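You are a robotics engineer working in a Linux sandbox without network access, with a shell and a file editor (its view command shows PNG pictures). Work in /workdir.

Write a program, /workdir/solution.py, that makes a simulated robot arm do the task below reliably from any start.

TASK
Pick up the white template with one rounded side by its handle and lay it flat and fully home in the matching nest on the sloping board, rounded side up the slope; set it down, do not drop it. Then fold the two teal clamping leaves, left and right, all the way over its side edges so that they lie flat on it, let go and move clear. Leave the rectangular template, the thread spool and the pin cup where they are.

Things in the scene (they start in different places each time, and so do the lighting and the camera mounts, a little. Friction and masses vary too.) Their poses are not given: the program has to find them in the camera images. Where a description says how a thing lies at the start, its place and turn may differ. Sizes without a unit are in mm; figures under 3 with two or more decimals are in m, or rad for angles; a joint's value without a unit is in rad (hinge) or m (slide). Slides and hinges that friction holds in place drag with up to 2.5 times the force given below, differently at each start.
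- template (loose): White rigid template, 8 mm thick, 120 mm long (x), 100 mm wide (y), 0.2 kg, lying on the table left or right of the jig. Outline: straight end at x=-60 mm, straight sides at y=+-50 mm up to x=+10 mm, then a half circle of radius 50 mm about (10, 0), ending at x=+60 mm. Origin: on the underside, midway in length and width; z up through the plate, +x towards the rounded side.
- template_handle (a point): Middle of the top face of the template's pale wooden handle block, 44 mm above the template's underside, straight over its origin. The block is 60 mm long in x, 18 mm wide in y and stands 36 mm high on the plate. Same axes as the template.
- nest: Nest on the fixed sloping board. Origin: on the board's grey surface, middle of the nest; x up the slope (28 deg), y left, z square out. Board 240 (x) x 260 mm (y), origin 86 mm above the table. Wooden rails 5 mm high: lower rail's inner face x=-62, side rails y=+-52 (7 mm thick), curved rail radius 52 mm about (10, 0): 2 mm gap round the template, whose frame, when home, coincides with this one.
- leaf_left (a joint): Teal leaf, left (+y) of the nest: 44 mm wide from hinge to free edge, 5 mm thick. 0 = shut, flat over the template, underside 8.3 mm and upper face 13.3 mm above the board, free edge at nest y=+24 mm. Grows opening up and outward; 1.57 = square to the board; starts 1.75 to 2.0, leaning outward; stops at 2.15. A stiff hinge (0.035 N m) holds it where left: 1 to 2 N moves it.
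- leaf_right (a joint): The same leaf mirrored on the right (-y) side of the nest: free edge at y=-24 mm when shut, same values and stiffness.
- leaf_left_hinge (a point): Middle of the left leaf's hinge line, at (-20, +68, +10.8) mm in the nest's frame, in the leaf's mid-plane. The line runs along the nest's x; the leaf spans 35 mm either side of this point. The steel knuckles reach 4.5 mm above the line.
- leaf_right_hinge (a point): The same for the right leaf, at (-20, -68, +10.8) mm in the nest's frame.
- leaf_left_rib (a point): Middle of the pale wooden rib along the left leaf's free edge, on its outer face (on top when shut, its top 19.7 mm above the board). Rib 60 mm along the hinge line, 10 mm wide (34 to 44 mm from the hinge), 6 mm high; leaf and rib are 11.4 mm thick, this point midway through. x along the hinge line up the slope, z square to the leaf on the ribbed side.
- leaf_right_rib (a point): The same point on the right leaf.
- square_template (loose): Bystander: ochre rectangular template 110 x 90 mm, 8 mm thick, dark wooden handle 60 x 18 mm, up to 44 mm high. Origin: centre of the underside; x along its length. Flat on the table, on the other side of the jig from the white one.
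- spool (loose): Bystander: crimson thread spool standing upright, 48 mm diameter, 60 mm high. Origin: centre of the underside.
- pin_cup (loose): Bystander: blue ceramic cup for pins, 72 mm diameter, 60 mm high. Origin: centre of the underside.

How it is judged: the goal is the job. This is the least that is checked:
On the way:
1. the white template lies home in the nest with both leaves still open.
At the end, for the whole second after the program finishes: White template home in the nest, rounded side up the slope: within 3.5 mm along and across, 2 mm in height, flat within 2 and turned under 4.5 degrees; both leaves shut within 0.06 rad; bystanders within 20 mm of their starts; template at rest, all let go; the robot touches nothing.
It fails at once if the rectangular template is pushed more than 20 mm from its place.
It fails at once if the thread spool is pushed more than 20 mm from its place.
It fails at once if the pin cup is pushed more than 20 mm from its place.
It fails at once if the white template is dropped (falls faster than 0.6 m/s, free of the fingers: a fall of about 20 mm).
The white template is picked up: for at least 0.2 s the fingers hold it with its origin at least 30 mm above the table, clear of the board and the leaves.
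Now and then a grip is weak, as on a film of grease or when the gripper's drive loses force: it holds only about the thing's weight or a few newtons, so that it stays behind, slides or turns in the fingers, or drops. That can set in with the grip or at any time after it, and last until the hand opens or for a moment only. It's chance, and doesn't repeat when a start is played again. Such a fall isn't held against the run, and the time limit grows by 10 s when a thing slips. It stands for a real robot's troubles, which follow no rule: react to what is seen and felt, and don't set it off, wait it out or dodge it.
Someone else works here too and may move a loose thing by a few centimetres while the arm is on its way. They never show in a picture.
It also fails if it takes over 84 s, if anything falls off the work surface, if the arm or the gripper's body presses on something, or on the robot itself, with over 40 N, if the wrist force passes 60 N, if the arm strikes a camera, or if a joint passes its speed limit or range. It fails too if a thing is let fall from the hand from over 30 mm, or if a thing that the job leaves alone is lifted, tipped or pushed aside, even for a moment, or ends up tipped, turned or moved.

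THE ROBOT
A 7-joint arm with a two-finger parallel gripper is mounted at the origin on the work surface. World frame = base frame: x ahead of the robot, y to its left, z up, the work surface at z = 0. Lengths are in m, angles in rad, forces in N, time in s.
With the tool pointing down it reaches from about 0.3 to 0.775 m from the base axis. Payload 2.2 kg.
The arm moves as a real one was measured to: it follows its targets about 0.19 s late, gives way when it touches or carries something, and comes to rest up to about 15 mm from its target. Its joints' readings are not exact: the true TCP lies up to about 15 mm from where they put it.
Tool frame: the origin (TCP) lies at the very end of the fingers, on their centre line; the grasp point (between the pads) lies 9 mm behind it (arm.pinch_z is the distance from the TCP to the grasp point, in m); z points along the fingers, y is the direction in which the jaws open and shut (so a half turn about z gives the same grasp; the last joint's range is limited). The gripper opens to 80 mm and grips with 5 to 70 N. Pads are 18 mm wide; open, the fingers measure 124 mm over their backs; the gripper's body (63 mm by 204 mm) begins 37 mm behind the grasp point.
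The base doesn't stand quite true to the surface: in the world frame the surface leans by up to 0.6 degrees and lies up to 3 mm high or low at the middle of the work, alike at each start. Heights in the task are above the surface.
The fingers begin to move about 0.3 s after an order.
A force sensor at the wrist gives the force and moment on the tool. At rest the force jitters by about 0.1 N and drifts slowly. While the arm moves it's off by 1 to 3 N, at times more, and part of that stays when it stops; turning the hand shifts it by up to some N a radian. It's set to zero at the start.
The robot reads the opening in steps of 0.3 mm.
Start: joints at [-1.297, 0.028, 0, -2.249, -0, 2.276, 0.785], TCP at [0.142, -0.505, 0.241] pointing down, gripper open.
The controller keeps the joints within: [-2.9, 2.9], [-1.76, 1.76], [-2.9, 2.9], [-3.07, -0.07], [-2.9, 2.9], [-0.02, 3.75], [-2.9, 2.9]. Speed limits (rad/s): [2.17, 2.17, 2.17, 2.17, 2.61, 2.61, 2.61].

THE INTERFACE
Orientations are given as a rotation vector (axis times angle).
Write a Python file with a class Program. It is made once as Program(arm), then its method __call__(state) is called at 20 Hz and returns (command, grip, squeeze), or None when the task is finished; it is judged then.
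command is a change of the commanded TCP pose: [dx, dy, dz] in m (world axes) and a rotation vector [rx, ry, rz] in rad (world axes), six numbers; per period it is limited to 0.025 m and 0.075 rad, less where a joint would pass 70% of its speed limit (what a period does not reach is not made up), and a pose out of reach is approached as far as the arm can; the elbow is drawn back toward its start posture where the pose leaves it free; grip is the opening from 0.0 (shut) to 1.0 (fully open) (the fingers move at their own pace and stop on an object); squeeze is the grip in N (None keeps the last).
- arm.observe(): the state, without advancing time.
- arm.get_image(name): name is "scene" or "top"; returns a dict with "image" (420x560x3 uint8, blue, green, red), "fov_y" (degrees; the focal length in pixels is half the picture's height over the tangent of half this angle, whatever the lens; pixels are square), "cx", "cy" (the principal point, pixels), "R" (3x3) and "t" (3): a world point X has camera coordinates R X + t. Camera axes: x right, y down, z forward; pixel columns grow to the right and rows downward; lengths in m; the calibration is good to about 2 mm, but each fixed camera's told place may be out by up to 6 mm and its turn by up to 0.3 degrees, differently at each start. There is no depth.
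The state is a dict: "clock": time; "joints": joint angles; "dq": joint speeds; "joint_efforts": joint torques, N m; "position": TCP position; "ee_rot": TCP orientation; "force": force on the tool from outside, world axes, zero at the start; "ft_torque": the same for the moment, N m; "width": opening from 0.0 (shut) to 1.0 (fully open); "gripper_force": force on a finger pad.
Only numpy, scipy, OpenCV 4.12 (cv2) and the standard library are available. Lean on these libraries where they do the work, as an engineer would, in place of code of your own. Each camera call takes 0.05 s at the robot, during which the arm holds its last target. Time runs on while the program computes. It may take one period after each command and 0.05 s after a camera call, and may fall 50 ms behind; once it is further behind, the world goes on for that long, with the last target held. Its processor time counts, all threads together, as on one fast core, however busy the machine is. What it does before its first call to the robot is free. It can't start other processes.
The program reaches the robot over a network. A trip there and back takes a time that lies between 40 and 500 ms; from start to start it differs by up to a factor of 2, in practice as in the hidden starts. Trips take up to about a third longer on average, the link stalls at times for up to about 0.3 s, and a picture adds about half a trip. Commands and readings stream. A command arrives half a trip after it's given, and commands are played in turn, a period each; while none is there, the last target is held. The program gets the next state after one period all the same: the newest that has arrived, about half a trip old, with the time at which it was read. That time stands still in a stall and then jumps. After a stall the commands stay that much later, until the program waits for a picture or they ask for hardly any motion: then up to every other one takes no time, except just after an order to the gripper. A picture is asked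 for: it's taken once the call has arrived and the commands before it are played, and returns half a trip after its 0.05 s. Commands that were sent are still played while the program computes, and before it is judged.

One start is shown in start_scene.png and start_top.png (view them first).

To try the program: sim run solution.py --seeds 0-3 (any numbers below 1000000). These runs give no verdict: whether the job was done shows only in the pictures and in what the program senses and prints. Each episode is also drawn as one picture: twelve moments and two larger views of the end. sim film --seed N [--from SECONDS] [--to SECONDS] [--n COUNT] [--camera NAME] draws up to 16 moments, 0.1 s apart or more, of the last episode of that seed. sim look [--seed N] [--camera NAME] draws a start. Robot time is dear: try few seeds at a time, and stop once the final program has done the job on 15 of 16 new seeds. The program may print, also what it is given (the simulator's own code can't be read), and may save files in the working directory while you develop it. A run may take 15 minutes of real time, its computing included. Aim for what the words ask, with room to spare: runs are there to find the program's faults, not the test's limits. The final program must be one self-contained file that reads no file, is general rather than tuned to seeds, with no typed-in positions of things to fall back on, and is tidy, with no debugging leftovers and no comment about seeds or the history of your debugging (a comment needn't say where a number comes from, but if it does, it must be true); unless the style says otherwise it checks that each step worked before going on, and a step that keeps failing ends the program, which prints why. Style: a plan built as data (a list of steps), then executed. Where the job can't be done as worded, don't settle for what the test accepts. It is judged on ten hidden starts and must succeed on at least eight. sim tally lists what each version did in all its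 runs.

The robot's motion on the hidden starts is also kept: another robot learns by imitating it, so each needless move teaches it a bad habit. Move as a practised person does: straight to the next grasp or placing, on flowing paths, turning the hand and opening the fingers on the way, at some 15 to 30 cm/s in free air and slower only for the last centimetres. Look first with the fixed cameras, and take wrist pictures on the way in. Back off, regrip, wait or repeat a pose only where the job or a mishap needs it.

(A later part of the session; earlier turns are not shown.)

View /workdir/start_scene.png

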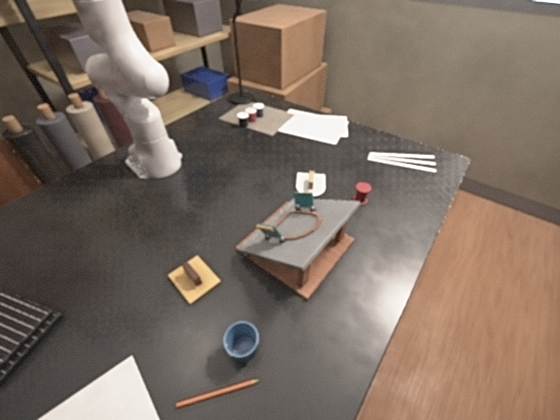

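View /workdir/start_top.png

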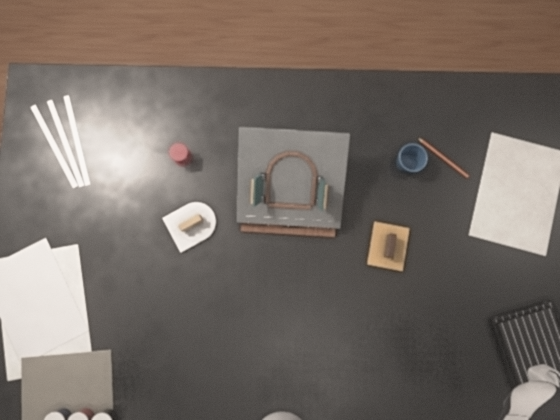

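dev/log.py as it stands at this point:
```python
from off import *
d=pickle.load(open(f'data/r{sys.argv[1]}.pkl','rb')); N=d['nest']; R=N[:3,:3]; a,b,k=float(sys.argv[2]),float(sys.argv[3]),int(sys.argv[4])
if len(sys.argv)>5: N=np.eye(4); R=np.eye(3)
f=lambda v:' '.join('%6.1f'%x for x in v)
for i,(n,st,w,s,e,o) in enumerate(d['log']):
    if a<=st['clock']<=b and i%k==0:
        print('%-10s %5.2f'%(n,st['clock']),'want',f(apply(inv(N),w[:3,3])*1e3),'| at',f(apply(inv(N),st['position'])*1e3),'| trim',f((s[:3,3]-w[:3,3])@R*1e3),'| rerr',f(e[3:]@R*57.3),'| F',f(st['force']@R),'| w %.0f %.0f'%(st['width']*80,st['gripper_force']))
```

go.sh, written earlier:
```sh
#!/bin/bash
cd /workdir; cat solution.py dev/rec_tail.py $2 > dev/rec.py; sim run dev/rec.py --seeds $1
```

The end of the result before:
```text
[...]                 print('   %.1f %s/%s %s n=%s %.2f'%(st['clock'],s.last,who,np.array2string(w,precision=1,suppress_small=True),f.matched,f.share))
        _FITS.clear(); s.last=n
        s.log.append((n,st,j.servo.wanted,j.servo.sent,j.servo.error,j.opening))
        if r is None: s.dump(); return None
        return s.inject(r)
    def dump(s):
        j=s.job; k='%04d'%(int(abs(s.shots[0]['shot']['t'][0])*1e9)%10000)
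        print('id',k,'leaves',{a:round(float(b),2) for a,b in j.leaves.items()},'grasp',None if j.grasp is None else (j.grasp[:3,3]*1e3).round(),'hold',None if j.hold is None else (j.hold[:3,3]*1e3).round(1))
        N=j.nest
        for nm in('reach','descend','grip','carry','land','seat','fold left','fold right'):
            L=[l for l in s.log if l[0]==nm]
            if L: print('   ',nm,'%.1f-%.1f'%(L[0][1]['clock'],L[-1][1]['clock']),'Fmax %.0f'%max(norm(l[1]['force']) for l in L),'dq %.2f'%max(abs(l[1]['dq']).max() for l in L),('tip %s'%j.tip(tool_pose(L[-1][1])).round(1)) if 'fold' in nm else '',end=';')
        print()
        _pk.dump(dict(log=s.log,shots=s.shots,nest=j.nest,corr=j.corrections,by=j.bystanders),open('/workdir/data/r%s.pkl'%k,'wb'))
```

```bash
cd /workdir && sed -n 830,905p solution.py; dev/go.sh 1,6
```

```text
    # ---- steps

    def survey(self):
        views = self.look()
        jig = find_jig(views)
        if jig.share < .6:
            raise Mishap("the jig cannot be made out", "survey")
        self.nest = jig.pose
        self.corrections = [twist(view.told, view.pose) for view in views]
        self.eyes = [view.eye for view in views]
        self.bystanders = find_bystanders(views[0])
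        found = find_template(views, self.nest, self.blockers())
        if found.share < .5:
            raise Mishap("the white template cannot be made out", "survey")
        self.template = found.pose
        yield

    def reach(self):
        """Go to just short of the grasp and see whether the template still lies where it did."""
        self.grasp = self.choose_grasp()
        self.opening = FULL_OPENING if on_table(self.template) else 50 * MM
        hover, legs = self.viewpoint(self.template @ self.grasp @ shift(z=-self.HOVER)), []
        if norm(hover[:2, 3] - self.servo.wanted[:2, 3]) > 50 * MM:
            legs = self.route(self.servo.wanted, hover @ shift(z=-35), np.vstack([HAND, FINGERTIPS]))
        yield from self.glide(legs + [(hover, BRISK)], .7)
        views, blockers = self.look(), self.blockers()
        if self.rim_in_sight(blockers) > .15:
            found = track_template(views, self.template, blockers)
            if found.share < .55:
                raise Mishap("the template is not where it lay", "recover")
            self.template = found.pose

    def descend(self):
        self.grasp = self.choose_grasp()
        grasp = self.template @ self.grasp
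        calm = self.state["force"]

        def blocked():
            if norm(self.servo.wanted[:3, 3] - grasp[:3, 3]) < 2 * MM:
                self.opening = 0
            return (calm - self.state["force"]) @ grasp[:3, 2] > 6

        self.squeeze = SQUEEZE
        legs = [(grasp @ shift(z=10 - self.HOVER), BRISK), (grasp @ shift(z=-15), GENTLE), (grasp, GENTLE / 2)]
        if (yield from self.glide(legs, .4, blocked)) or (yield from self.wait(.3, blocked)):
            self.servo.rest_at(self.tool)
            raise Mishap("the fingers came down on something", "recover")

    def grip(self):
        self.opening = 0
        self.trim_only()
        yield from self.wait(2.5, lambda: self.width < HANDLE_WIDTH + 3 * MM or self.state["gripper_force"] > SQUEEZE / 2)
        yield from self.wait(.5, lambda: self.state["gripper_force"] > SQUEEZE / 2)
        yield from self.wait(.3, lambda: self.width < HANDLE_WIDTH + MM)
        if not HANDLE_WIDTH - 3 * MM < self.width < HANDLE_WIDTH + 6 * MM:
            raise Mishap("the fingers did not close on the handle", "recover")
        if self.width > HANDLE_WIDTH + MM:
            raise Mishap("the handle sits askew in the fingers", "square up" if self.grasp_turn else "recover")
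        if self.state["gripper_force"] < SQUEEZE / 2:
            raise Mishap("the grip has no force", "regrip")
        d = twist(self.template @ pose(R=self.grasp[:3, :3]), self.tool)
        self.hold = self.gripped = nudged(pose(R=self.facing), d * (1, 0, 1, 0, 1, 0))
        self.template = self.tool @ inv(self.hold)
        self.misses = 0

    def carry(self):
        self.trim_all()
        self.servo.load = TEMPLATE_WEIGHT
        here, legs = self.servo.wanted, []
        if norm(twist(self.nest, self.template)[:2]) > 12 * MM:
            body = np.vstack([HAND, apply(inv(self.hold), d_shape(0, 0, 15)[0])])
            legs = self.route(here @ shift(z=-45), self.over_nest(z=self.OVER_LEAVES, lean=UPRIGHT), body, 17 * MM)
            legs += [(self.over_nest(z=self.OVER_LEAVES - 20, lean=UPRIGHT / 3), BRISK)]
        elif twist(self.nest, self.template)[2] < 15 * MM:
            legs = [(here @ shift(z=-15), GENTLE)]

seed 1: ran (25.72 s)
  peaks (forces smoothed over 0.04 s; joint_speed as a share of its limit): {'wrist_N': 14.69, 'joint_speed': 0.37}
  printed:
       0.0 None/find_jig [ 0.  0.  0.  0. -0.  0.] n=[151.  85.] 0.98
       0.0 None/settle_template [523.3 294.    4.9   0.1  -0.1 -15.6] n=[135.   5.] 0.91
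       4.5 reach/settle_template [523.8 293.5   4.9   0.1  -0.1 -16.8] n=[68.  7.] 0.88
       11.5 land/find_held [ 3.6  3.8 32.3  0.  -3.8  0.4] n=[57. 48.] 0.75
       11.5 land/find_held [ 2.5  3.7 36.9  0.6  6.9 -0.1] n=[56. 52.] 0.77
       11.5 land/find_held [ 3.5  3.8 32.3  0.1 -3.8  0.4] n=[58. 48.] 0.76
       14.6 seat/find_held [ 0.4  1.7  3.8  0.2  0.1 -0. ] n=[52. 53.] 0.92
       15.3 release/release [-1.9  0.7  1.9  0.4 -0.1 -0. ] n=[45. 52.] 0.92
    Done: the template is home and both leaves are shut.
       24.1 withdraw/leaf_angle [-20.  -68.   10.8  -0.9   0.   -0. ] n=[19.] 0.86
       24.1 withdraw/withdraw [-1.8  1.   2.3  0.5  0.1 -0.1] n=[74. 59.] 0.84
    id 6905 leaves {1: -0.0, -1: -0.02} grasp [ 0.  0. 26.] hold [-1.5 -6.2 23.9]
        reach 0.3-4.5 Fmax 2 dq 0.82 ;    descend 4.5-6.8 Fmax 1 dq 0.49 ;    grip 6.9-7.3 Fmax 1 dq 0.06 ;    carry 7.4-11.3 Fmax 3 dq 0.92 ;    land 11.4-13.1 Fmax 2 dq 0.30 ;    seat 13.2-14.5 Fmax 4 dq 0.37 ;    fold left 15.3-19.1 Fmax 12 dq 0.96 tip [-22.5  58.5  16.6];    fold right 19.1-22.7 Fmax 15 dq 0.47 tip [-22.3 -59.3  18.3];
seed 6: ran (25.8 s, 0.06 s of it while the program computed)
  peaks (forces smoothed over 0.04 s; joint_speed as a share of its limit): {'wrist_N': 15.11, 'joint_speed': 0.47}
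  printed:
       0.0 None/find_jig [ 0. -0. -0.  0. -0.  0.] n=[151.  97.] 0.99
       0.0 None/settle_template [ 546.5 -351.2    5.7   -0.4   -0.6  -12.8] n=[127. 133.] 0.94
       3.1 reach/settle_template [ 547.4 -350.8    5.7   -0.4   -0.6  -12.2] n=[ 0. 83.] 1.00
       9.6 land/find_held [-2.6 -3.  30.5  0.1 -3.3 -0.5] n=[55. 74.] 0.90
       13.0 seat/find_held [-2.9  1.3  0.3 -0.1 -0.8  0.3] n=[49. 65.] 0.91
       14.1 release/release [-2.7  1.2  0.5  0.1 -0.3  0.1] n=[51. 59.] 0.93
    Done: the template is home and both leaves are shut.
       23.8 withdraw/leaf_angle [-20.  -68.   10.8  -1.5   0.   -0. ] n=[19.] 0.86
       23.8 withdraw/withdraw [-2.4  1.4  0.7  0.1 -0.2  0.1] n=[77. 54.] 0.85
    id 9539 leaves {1: 0.03, -1: -0.03} grasp [ 0.  0. 21.] hold [ 5.9  2.2 22.2]
        reach 0.5-3.1 Fmax 2 dq 0.53 ;    descend 3.1-5.3 Fmax 1 dq 0.36 ;    grip 5.3-5.9 Fmax 1 dq 0.04 ;    carry 5.9-9.4 Fmax 3 dq 1.02 ;    land 9.4-11.4 Fmax 2 dq 0.30 ;    seat 11.5-12.9 Fmax 9 dq 0.33 ;    fold left 14.1-18.3 Fmax 8 dq 1.02 tip [-23.2  55.1  15.1];    fold right 18.3-22.4 Fmax 17 dq 0.49 tip [-21.8 -59.6  15.1];
seed 1 drawn, picture: /workdir/pics/film_35_1.png
seed 6 drawn, picture: /workdir/pics/film_35_6.png
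2 run
```

View /workdir/pics/film_35_1.png

```bash
cd /workdir && python dev/log.py 6905 11 16 2; python dev/log.py 9539 9 14.5 2
```

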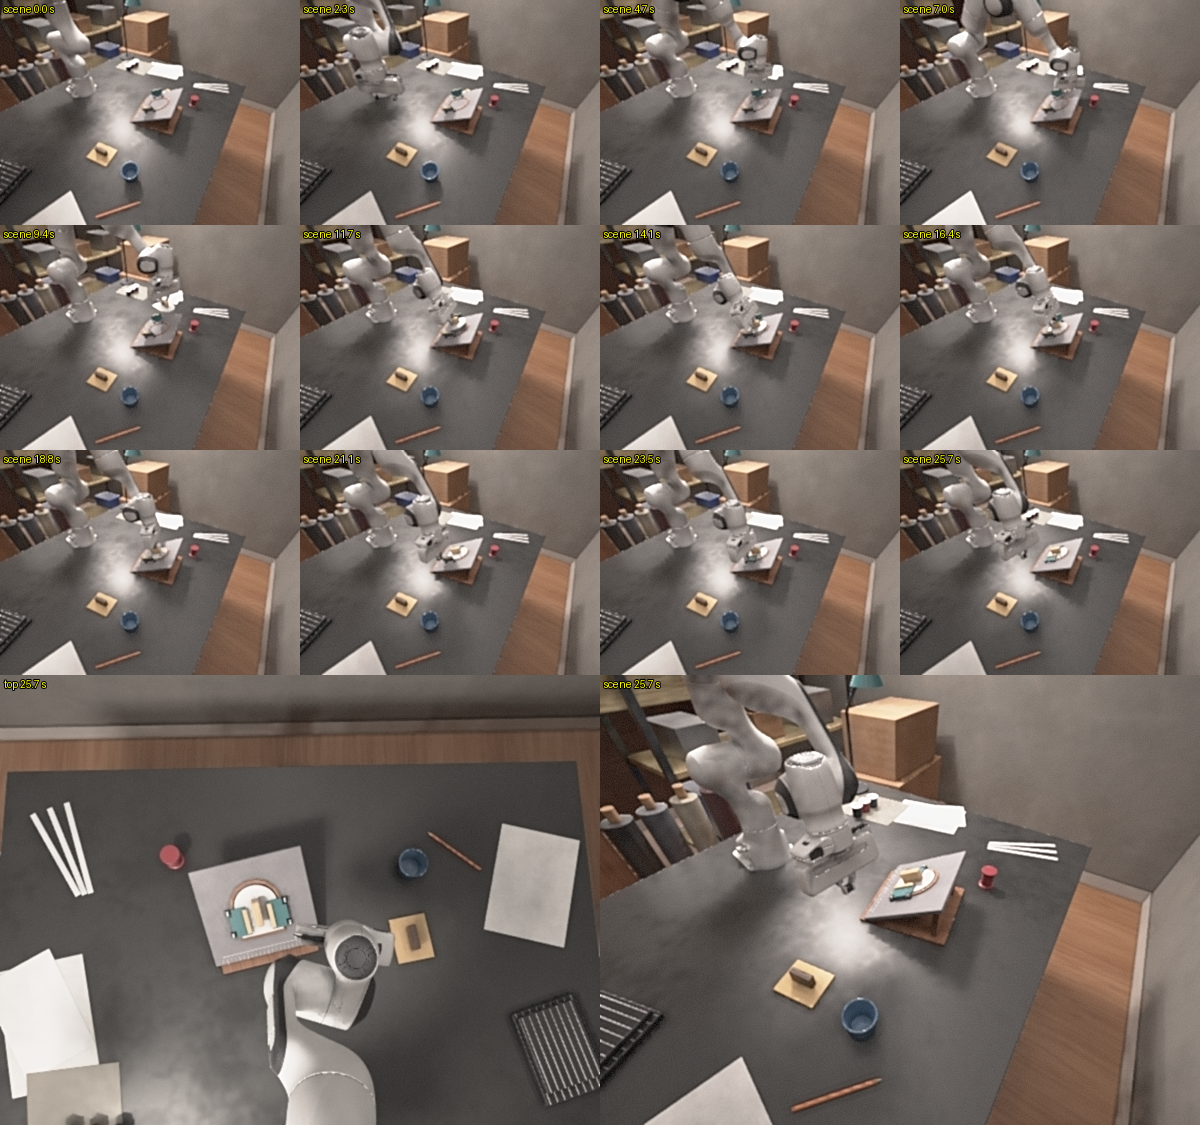

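```text
carry      11.09 want    2.4    0.0   55.3 | at   -0.7    3.5   70.3 | trim   -0.2   -1.1    3.4 | rerr    0.4    0.3   -0.8 | F   -0.9    1.2   -1.2 | w 18 43
carry      11.19 want    2.4    0.0   53.9 | at   -0.3    1.6   66.4 | trim    0.1   -1.2    3.4 | rerr    0.5    0.4   -0.5 | F   -0.6    1.4   -0.9 | w 18 43
carry      11.29 want    2.4    0.0   53.6 | at    0.5   -0.3   62.7 | trim    0.3   -0.9    3.4 | rerr    0.6    0.4   -0.6 | F   -0.4    1.3   -1.3 | w 18 43
land       11.39 want    2.4    0.0   53.6 | at    0.5   -2.4   59.2 | trim    0.4   -0.0    3.5 | rerr    0.6    0.1   -0.8 | F   -0.3    1.0   -1.8 | w 18 43
land       11.49 want    2.4    0.0   53.6 | at   -0.3   -3.9   56.3 | trim    0.9    1.3    3.8 | rerr    0.5   -0.4   -0.8 | F   -0.6    0.9   -1.7 | w 18 43
land       11.92 want    2.3   -0.3   53.3 | at    0.7   -1.3   54.7 | trim    1.4    1.9    3.2 | rerr   -0.0   -0.7   -0.3 | F   -0.8    1.2   -1.3 | w 18 43
land       12.02 want    1.8   -1.7   51.7 | at    0.8   -1.2   54.7 | trim    2.3    1.6    2.3 | rerr   -0.0   -0.7   -0.3 | F   -0.6    0.9   -1.4 | w 18 43
land       12.12 want    1.1   -3.8   48.9 | at    1.4   -0.9   54.9 | trim    4.1    1.2    0.8 | rerr   -0.1   -0.6   -0.3 | F   -0.6    1.0   -1.4 | w 18 43
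land       12.21 want    0.7   -5.0   46.2 | at    2.2   -0.2   55.0 | trim    6.0    1.2   -1.0 | rerr   -0.1   -0.4   -0.3 | F   -0.4    1.5   -1.0 | w 18 43
land       12.32 want    0.6   -5.2   44.0 | at    2.0   -0.4   54.0 | trim    7.3    1.6   -2.0 | rerr   -0.2   -0.3   -0.3 | F   -0.4    1.3   -1.1 | w 18 43
land       12.42 want    0.6   -5.2   41.8 | at    0.9   -2.3   51.8 | trim    7.6    1.8   -2.0 | rerr   -0.2   -0.3   -0.2 | F   -0.7    1.1   -0.5 | w 18 43
land       12.52 want    0.6   -5.2   39.6 | at    0.6   -5.0   48.5 | trim    7.6    1.8   -2.2 | rerr   -0.2   -0.4   -0.1 | F   -0.5    1.4   -0.3 | w 18 43
land       12.62 want    0.6   -5.2   37.6 | at    1.2   -6.6   45.0 | trim    7.4    2.1   -2.2 | rerr   -0.1   -0.5    0.0 | F   -0.2    1.1   -1.1 | w 18 43
land       12.72 want    0.6   -5.2   36.7 | at    2.0   -6.6   41.9 | trim    7.0    2.4   -2.2 | rerr   -0.1   -0.4    0.1 | F   -0.6    1.0   -0.7 | w 18 43
land       12.82 want    0.6   -5.2   36.1 | at    2.5   -5.8   39.2 | trim    6.6    2.4   -2.1 | rerr   -0.1   -0.3    0.0 | F   -0.3    1.2   -1.3 | w 18 43
land       12.92 want    0.6   -5.2   34.4 | at    2.4   -5.0   37.1 | trim    6.3    2.2   -2.1 | rerr   -0.1   -0.2    0.0 | F   -0.3    1.3   -1.1 | w 18 43
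land       13.01 want    0.6   -5.2   32.4 | at    2.1   -4.6   35.7 | trim    6.1    2.0   -1.9 | rerr   -0.2   -0.2   -0.0 | F   -0.6    0.9   -1.1 | w 18 43
land       13.12 want    0.6   -5.2   30.2 | at    2.1   -4.5   34.9 | trim    5.8    1.8   -1.8 | rerr   -0.1   -0.1   -0.0 | F   -0.4    1.6    1.0 | w 18 43
seat       13.21 want    1.9   -4.5   34.8 | at    2.2   -4.5   34.7 | trim    5.8    2.0   -1.4 | rerr    0.0    0.0    0.0 | F   -0.6    1.7    2.1 | w 18 43
seat       13.32 want    0.5   -4.5   34.8 | at    2.2   -4.5   34.5 | trim    4.3    2.2    0.1 | rerr    0.1    0.1    0.0 | F   -0.6    2.2    3.1 | w 18 43
seat       13.42 want   -2.1   -4.5   34.8 | at    2.4   -3.9   34.1 | trim    1.4    2.5    2.6 | rerr    0.0    0.1   -0.0 | F   -0.6    1.4   -1.2 | w 18 43
seat       13.51 want   -4.9   -4.5   34.8 | at    2.4   -3.7   34.0 | trim    0.3    2.6    3.5 | rerr   -0.0    0.1   -0.0 | F   -0.4    1.4   -0.8 | w 18 43
seat       13.62 want   -7.4   -4.5   34.7 | at    2.3   -3.9   34.0 | trim    0.1    2.6    3.7 | rerr   -0.0    0.1   -0.0 | F   -0.1    1.7   -1.3 | w 18 43
seat       13.71 want   -8.6   -4.5   34.1 | at    1.0   -3.8   34.2 | trim    0.9    2.5    4.2 | rerr   -0.0    0.3   -0.1 | F   -0.2    1.6   -1.3 | w 18 43
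seat       13.82 want   -8.8   -4.5   33.0 | at   -2.9   -3.7   34.2 | trim    3.4    2.2    3.7 | rerr   -0.0    0.3   -0.1 | F    0.3    1.2   -2.1 | w 18 42
seat       13.92 want   -8.9   -4.5   31.9 | at   -3.6   -3.7   34.5 | trim    6.3    1.9    2.7 | rerr   -0.0    0.4    0.1 | F    2.2    1.6   -0.5 | w 18 42
seat       14.02 want   -8.9   -4.5   30.8 | at   -3.7   -3.9   34.1 | trim    7.0    1.8    3.2 | rerr   -0.1    0.3    0.1 | F    2.3    1.2   -0.4 | w 18 42
seat       14.12 want   -8.9   -4.5   29.8 | at   -3.1   -4.1   32.7 | trim    7.1    1.8    4.0 | rerr   -0.2   -0.3    0.2 | F    1.7    1.2   -0.7 | w 18 42
seat       14.22 want   -8.9   -4.5   28.8 | at   -2.2   -4.3   30.7 | trim    7.1    1.8    4.6 | rerr   -0.3    0.6    0.1 | F    1.1    1.1   -1.1 | w 18 42
seat       14.32 want   -8.9   -4.5   28.4 | at   -1.8   -4.5   29.2 | trim    7.1    1.8    4.9 | rerr   -0.3    0.3    0.1 | F    0.7    1.2   -0.9 | w 18 42
seat       14.42 want   -8.9   -4.5   28.3 | at   -1.4   -4.6   28.3 | trim    7.1    1.8    5.0 | rerr   -0.3    0.3    0.1 | F    0.6    1.1   -1.1 | w 18 42
seat       14.52 want   -8.9   -4.5   28.3 | at   -1.2   -4.6   27.9 | trim    7.0    1.8    5.1 | rerr   -0.3    0.2    0.0 | F    0.7    1.3   -1.2 | w 18 42
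release    14.94 want   -1.1   -4.6   27.7 | at   -1.1   -4.6   27.7 | trim    5.7    1.8    3.5 | rerr    0.0   -0.0    0.0 | F    0.9    1.3   -1.2 | w 18 42
release    15.04 want   -1.1   -4.6   27.7 | at   -1.1   -4.6   27.7 | trim    4.6    1.8    2.2 | rerr    0.0   -0.0    0.0 | F    1.0    1.2   -1.2 | w 18 42
release    15.14 want   -1.1   -4.6   27.7 | at   -0.5   -4.3   27.2 | trim    4.0    1.8    1.5 | rerr   -0.1   -0.3   -0.1 | F   -0.8    1.2   -0.1 | w 18 43
release    15.23 want   -1.1   -4.6   27.7 | at    0.5   -4.2   26.9 | trim    3.7    1.8    1.1 | rerr   -0.2   -0.6   -0.1 | F   -1.8    1.1    2.4 | w 18 43
fold left  15.34 want   -1.1   -4.6   27.8 | at    1.1   -4.1   26.9 | trim    3.1    1.7    1.4 | rerr   -0.2   -0.6   -0.1 | F    0.2    1.0   -0.3 | w 22 0
fold left  15.82 want   -1.1   -4.6   30.3 | at    2.4   -3.6   27.0 | trim    2.0    1.5    1.6 | rerr   -0.2   -0.6   -0.2 | F    0.2    1.3    0.0 | w 42 0
fold left  15.93 want   -1.1   -4.6   38.3 | at    2.4   -3.6   27.0 | trim    1.4    1.5    1.8 | rerr   -0.2   -0.6   -0.2 | F    0.1    1.3   -0.0 | w 42 0
carry       9.03 want    3.0    0.0   54.5 | at    4.0   -1.1   81.3 | trim   -1.7    0.3    3.0 | rerr    0.1    3.0   -0.5 | F   -1.2   -0.0   -0.6 | w 18 45
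carry       9.14 want    3.0   -0.0   51.3 | at    1.6   -4.7   74.3 | trim   -1.4    1.1    3.2 | rerr    0.0    2.5   -0.1 | F   -1.7   -0.5   -0.6 | w 18 45
carry       9.24 want    3.1    0.0   49.9 | at    0.0   -5.3   67.8 | trim   -0.9    2.0    3.2 | rerr   -0.0    1.8    0.1 | F   -1.7   -1.4   -1.4 | w 18 45
carry       9.34 want    3.1    0.0   49.6 | at   -0.7   -3.0   62.0 | trim   -0.1    2.4    3.1 | rerr   -0.2    1.2   -0.3 | F   -1.4   -0.4   -2.0 | w 18 45
land        9.44 want    3.1    0.0   49.6 | at   -1.8   -0.6   57.2 | trim    1.0    2.3    2.9 | rerr   -0.4    0.5   -0.3 | F   -1.3   -0.2   -1.7 | w 18 45
land        9.53 want    3.1    0.0   49.6 | at   -2.9    1.1   54.1 | trim    2.3    1.8    2.5 | rerr   -0.5   -0.4   -0.0 | F   -1.4   -0.5   -0.8 | w 18 45
land       10.12 want    3.3    0.2   49.2 | at    0.5   -0.0   52.5 | trim    3.1    1.5    1.3 | rerr   -0.2   -0.7    0.5 | F   -1.6    0.1   -1.1 | w 18 45
land       10.22 want    4.2    1.0   47.5 | at    0.6   -0.1   52.5 | trim    5.2    1.8   -0.8 | rerr   -0.2   -0.7    0.5 | F   -1.3    0.1   -1.2 | w 18 45
land       10.32 want    5.7    2.3   44.6 | at    0.7   -0.1   52.5 | trim    8.1    2.0   -3.3 | rerr   -0.2   -0.7    0.5 | F   -1.7   -0.1   -1.0 | w 18 45
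land       10.42 want    6.4    3.0   41.9 | at    1.3   -0.3   52.3 | trim    8.7    1.9   -4.1 | rerr   -0.2   -0.5    0.5 | F   -1.9   -0.3   -0.7 | w 18 45
land       10.48 want    6.5    3.0   39.6 | at    2.0   -0.2   51.6 | trim    8.8    1.3   -4.3 | rerr   -0.2   -0.4    0.4 | F   -1.8    0.2   -0.8 | w 18 45
land       10.62 want    6.5    3.0   37.5 | at    5.6    0.7   48.0 | trim    8.4    0.6   -4.2 | rerr    0.0   -0.3    0.5 | F   -1.3   -0.5   -0.8 | w 18 45
land       10.72 want    6.5    3.0   35.3 | at    8.5    1.9   44.2 | trim    7.7    0.6   -4.1 | rerr    0.2   -0.4    0.5 | F   -1.2   -0.6   -1.3 | w 18 45
land       10.82 want    6.5    3.0   33.2 | at    9.7    2.8   40.7 | trim    7.0    0.6   -4.1 | rerr    0.2   -0.4    0.5 | F   -1.2   -0.2   -1.3 | w 18 45
land       10.92 want    6.5    3.0   31.0 | at   10.0    3.0   38.0 | trim    6.3    0.5   -4.0 | rerr    0.3   -0.3    0.3 | F   -1.4   -0.2   -1.0 | w 18 45
land       11.02 want    6.5    3.0   28.8 | at    9.9    3.2   35.7 | trim    5.8    0.5   -4.0 | rerr    0.3   -0.3    0.0 | F   -1.7   -0.3   -0.9 | w 18 45
land       11.12 want    6.5    3.0   26.6 | at    9.3    3.9   33.6 | trim    5.4    0.3   -3.9 | rerr    0.3   -0.2   -0.2 | F   -1.2   -0.2   -1.0 | w 18 45
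land       11.22 want    6.5    3.0   24.4 | at    8.6    4.5   31.6 | trim    5.9   -0.1   -3.9 | rerr    0.2   -0.2   -0.3 | F   -1.0   -0.1   -1.0 | w 18 45
land       11.31 want    6.5    3.0   22.2 | at    7.9    4.6   29.7 | trim    6.0   -0.4   -3.9 | rerr    0.2   -0.1   -0.4 | F   -1.1   -0.3   -1.4 | w 18 45
land       11.42 want    6.5    3.0   20.0 | at    7.2    4.4   27.5 | trim    6.1   -0.5   -3.9 | rerr    0.1   -0.1   -0.4 | F   -1.5   -0.1   -1.1 | w 18 45
seat       11.52 want    7.1    4.1   26.0 | at    7.2    4.1   26.0 | trim    6.0   -0.5   -3.8 | rerr    0.0    0.0    0.0 | F   -1.7   -0.7    4.3 | w 18 45
seat       11.62 want    6.4    4.1   26.0 | at    7.2    4.1   25.9 | trim    5.3   -0.4   -3.1 | rerr   -0.0    0.0   -0.0 | F   -2.2   -0.4    5.1 | w 18 45
seat       11.72 want    4.3    4.0   26.0 | at    7.2    4.1   25.8 | trim    3.1   -0.4   -1.2 | rerr   -0.1    0.0   -0.0 | F   -2.1   -0.2    5.8 | w 18 45
seat       11.81 want    1.5    3.9   26.0 | at    7.4    4.0   25.5 | trim    0.5   -0.5    0.9 | rerr   -0.1    0.0   -0.0 | F   -2.3   -0.7    7.4 | w 18 45
seat       11.92 want   -1.3    3.8   25.9 | at    7.6    4.0   25.6 | trim   -0.0   -0.5    1.3 | rerr   -0.0    0.1   -0.2 | F   -2.5   -0.5    6.9 | w 18 45
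seat       12.00 want   -3.2    3.8   25.5 | at    7.7    4.0   25.6 | trim    0.0   -0.5    1.6 | rerr    0.0    0.1   -0.2 | F   -3.3   -0.7    6.9 | w 18 45
seat       12.10 want   -3.8    3.7   24.7 | at    7.5    4.1   25.9 | trim    1.8   -0.4    1.3 | rerr    0.0    0.2   -0.2 | F   -1.7   -0.6    4.9 | w 18 45
seat       12.21 want   -3.8    3.7   23.6 | at    6.5    4.1   26.7 | trim    4.7   -0.3   -0.2 | rerr    0.0    0.6   -0.2 | F   -0.5   -0.6    2.6 | w 18 45
seat       12.22 want   -3.8    3.7   22.5 | at    6.1    4.1   26.7 | trim    6.7   -0.3   -1.4 | rerr    0.0    0.7   -0.3 | F   -0.6   -0.4    2.1 | w 18 45
seat       12.42 want   -3.9    3.7   21.4 | at    1.0    4.4   26.4 | trim    7.1   -0.3   -1.3 | rerr    0.0    0.6   -0.3 | F    0.3   -0.7    2.9 | w 18 45
seat       12.52 want   -3.9    3.7   20.3 | at    1.1    4.4   26.1 | trim    7.1   -0.3   -1.1 | rerr    0.1    0.8   -0.4 | F    0.8   -0.8    4.0 | w 18 45
seat       12.62 want   -3.9    3.7   19.4 | at    1.6    4.2   25.0 | trim    7.1   -0.3   -0.9 | rerr    0.1    0.6   -0.4 | F    0.2   -1.5    5.5 | w 18 45
seat       12.72 want   -3.9    3.7   19.0 | at    2.2    4.0   23.8 | trim    7.1   -0.2   -0.9 | rerr    0.2    0.2   -0.4 | F   -1.1   -0.6    5.8 | w 18 45
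seat       12.82 want   -3.9    3.7   19.0 | at    2.6    3.8   22.9 | trim    7.1   -0.2   -0.8 | rerr    0.2   -0.0   -0.4 | F   -1.1   -0.8    6.0 | w 18 45
seat       12.92 want   -3.9    3.7   19.0 | at    2.7    3.6   22.5 | trim    7.1   -0.2   -0.8 | rerr    0.3    0.0   -0.4 | F   -1.9   -0.9    7.1 | w 18 45
release    13.60 want    2.7    3.6   22.6 | at    2.7    3.6   22.6 | trim    5.7   -0.2   -2.4 | rerr   -0.0    0.0    0.0 | F   -2.7   -1.0    7.3 | w 18 45
release    13.69 want    2.7    3.6   22.6 | at    2.7    3.6   22.6 | trim    4.7   -0.3   -3.7 | rerr    0.0   -0.0    0.0 | F   -3.0   -0.9    7.3 | w 18 45
release    13.80 want    2.7    3.6   22.6 | at    3.0    3.6   22.7 | trim    4.1   -0.3   -4.5 | rerr    0.0    0.0   -0.0 | F   -3.3   -0.7    5.9 | w 18 45
release    13.90 want    2.7    3.6   22.6 | at    4.7    3.4   22.7 | trim    3.8   -0.3   -4.8 | rerr    0.0   -0.0   -0.2 | F   -2.6   -0.6    6.0 | w 18 45
release    14.00 want    2.7    3.6   22.6 | at    6.0    3.2   22.7 | trim    3.6   -0.3   -5.0 | rerr    0.1   -0.1   -0.2 | F   -1.0   -0.1    0.0 | w 18 0
```

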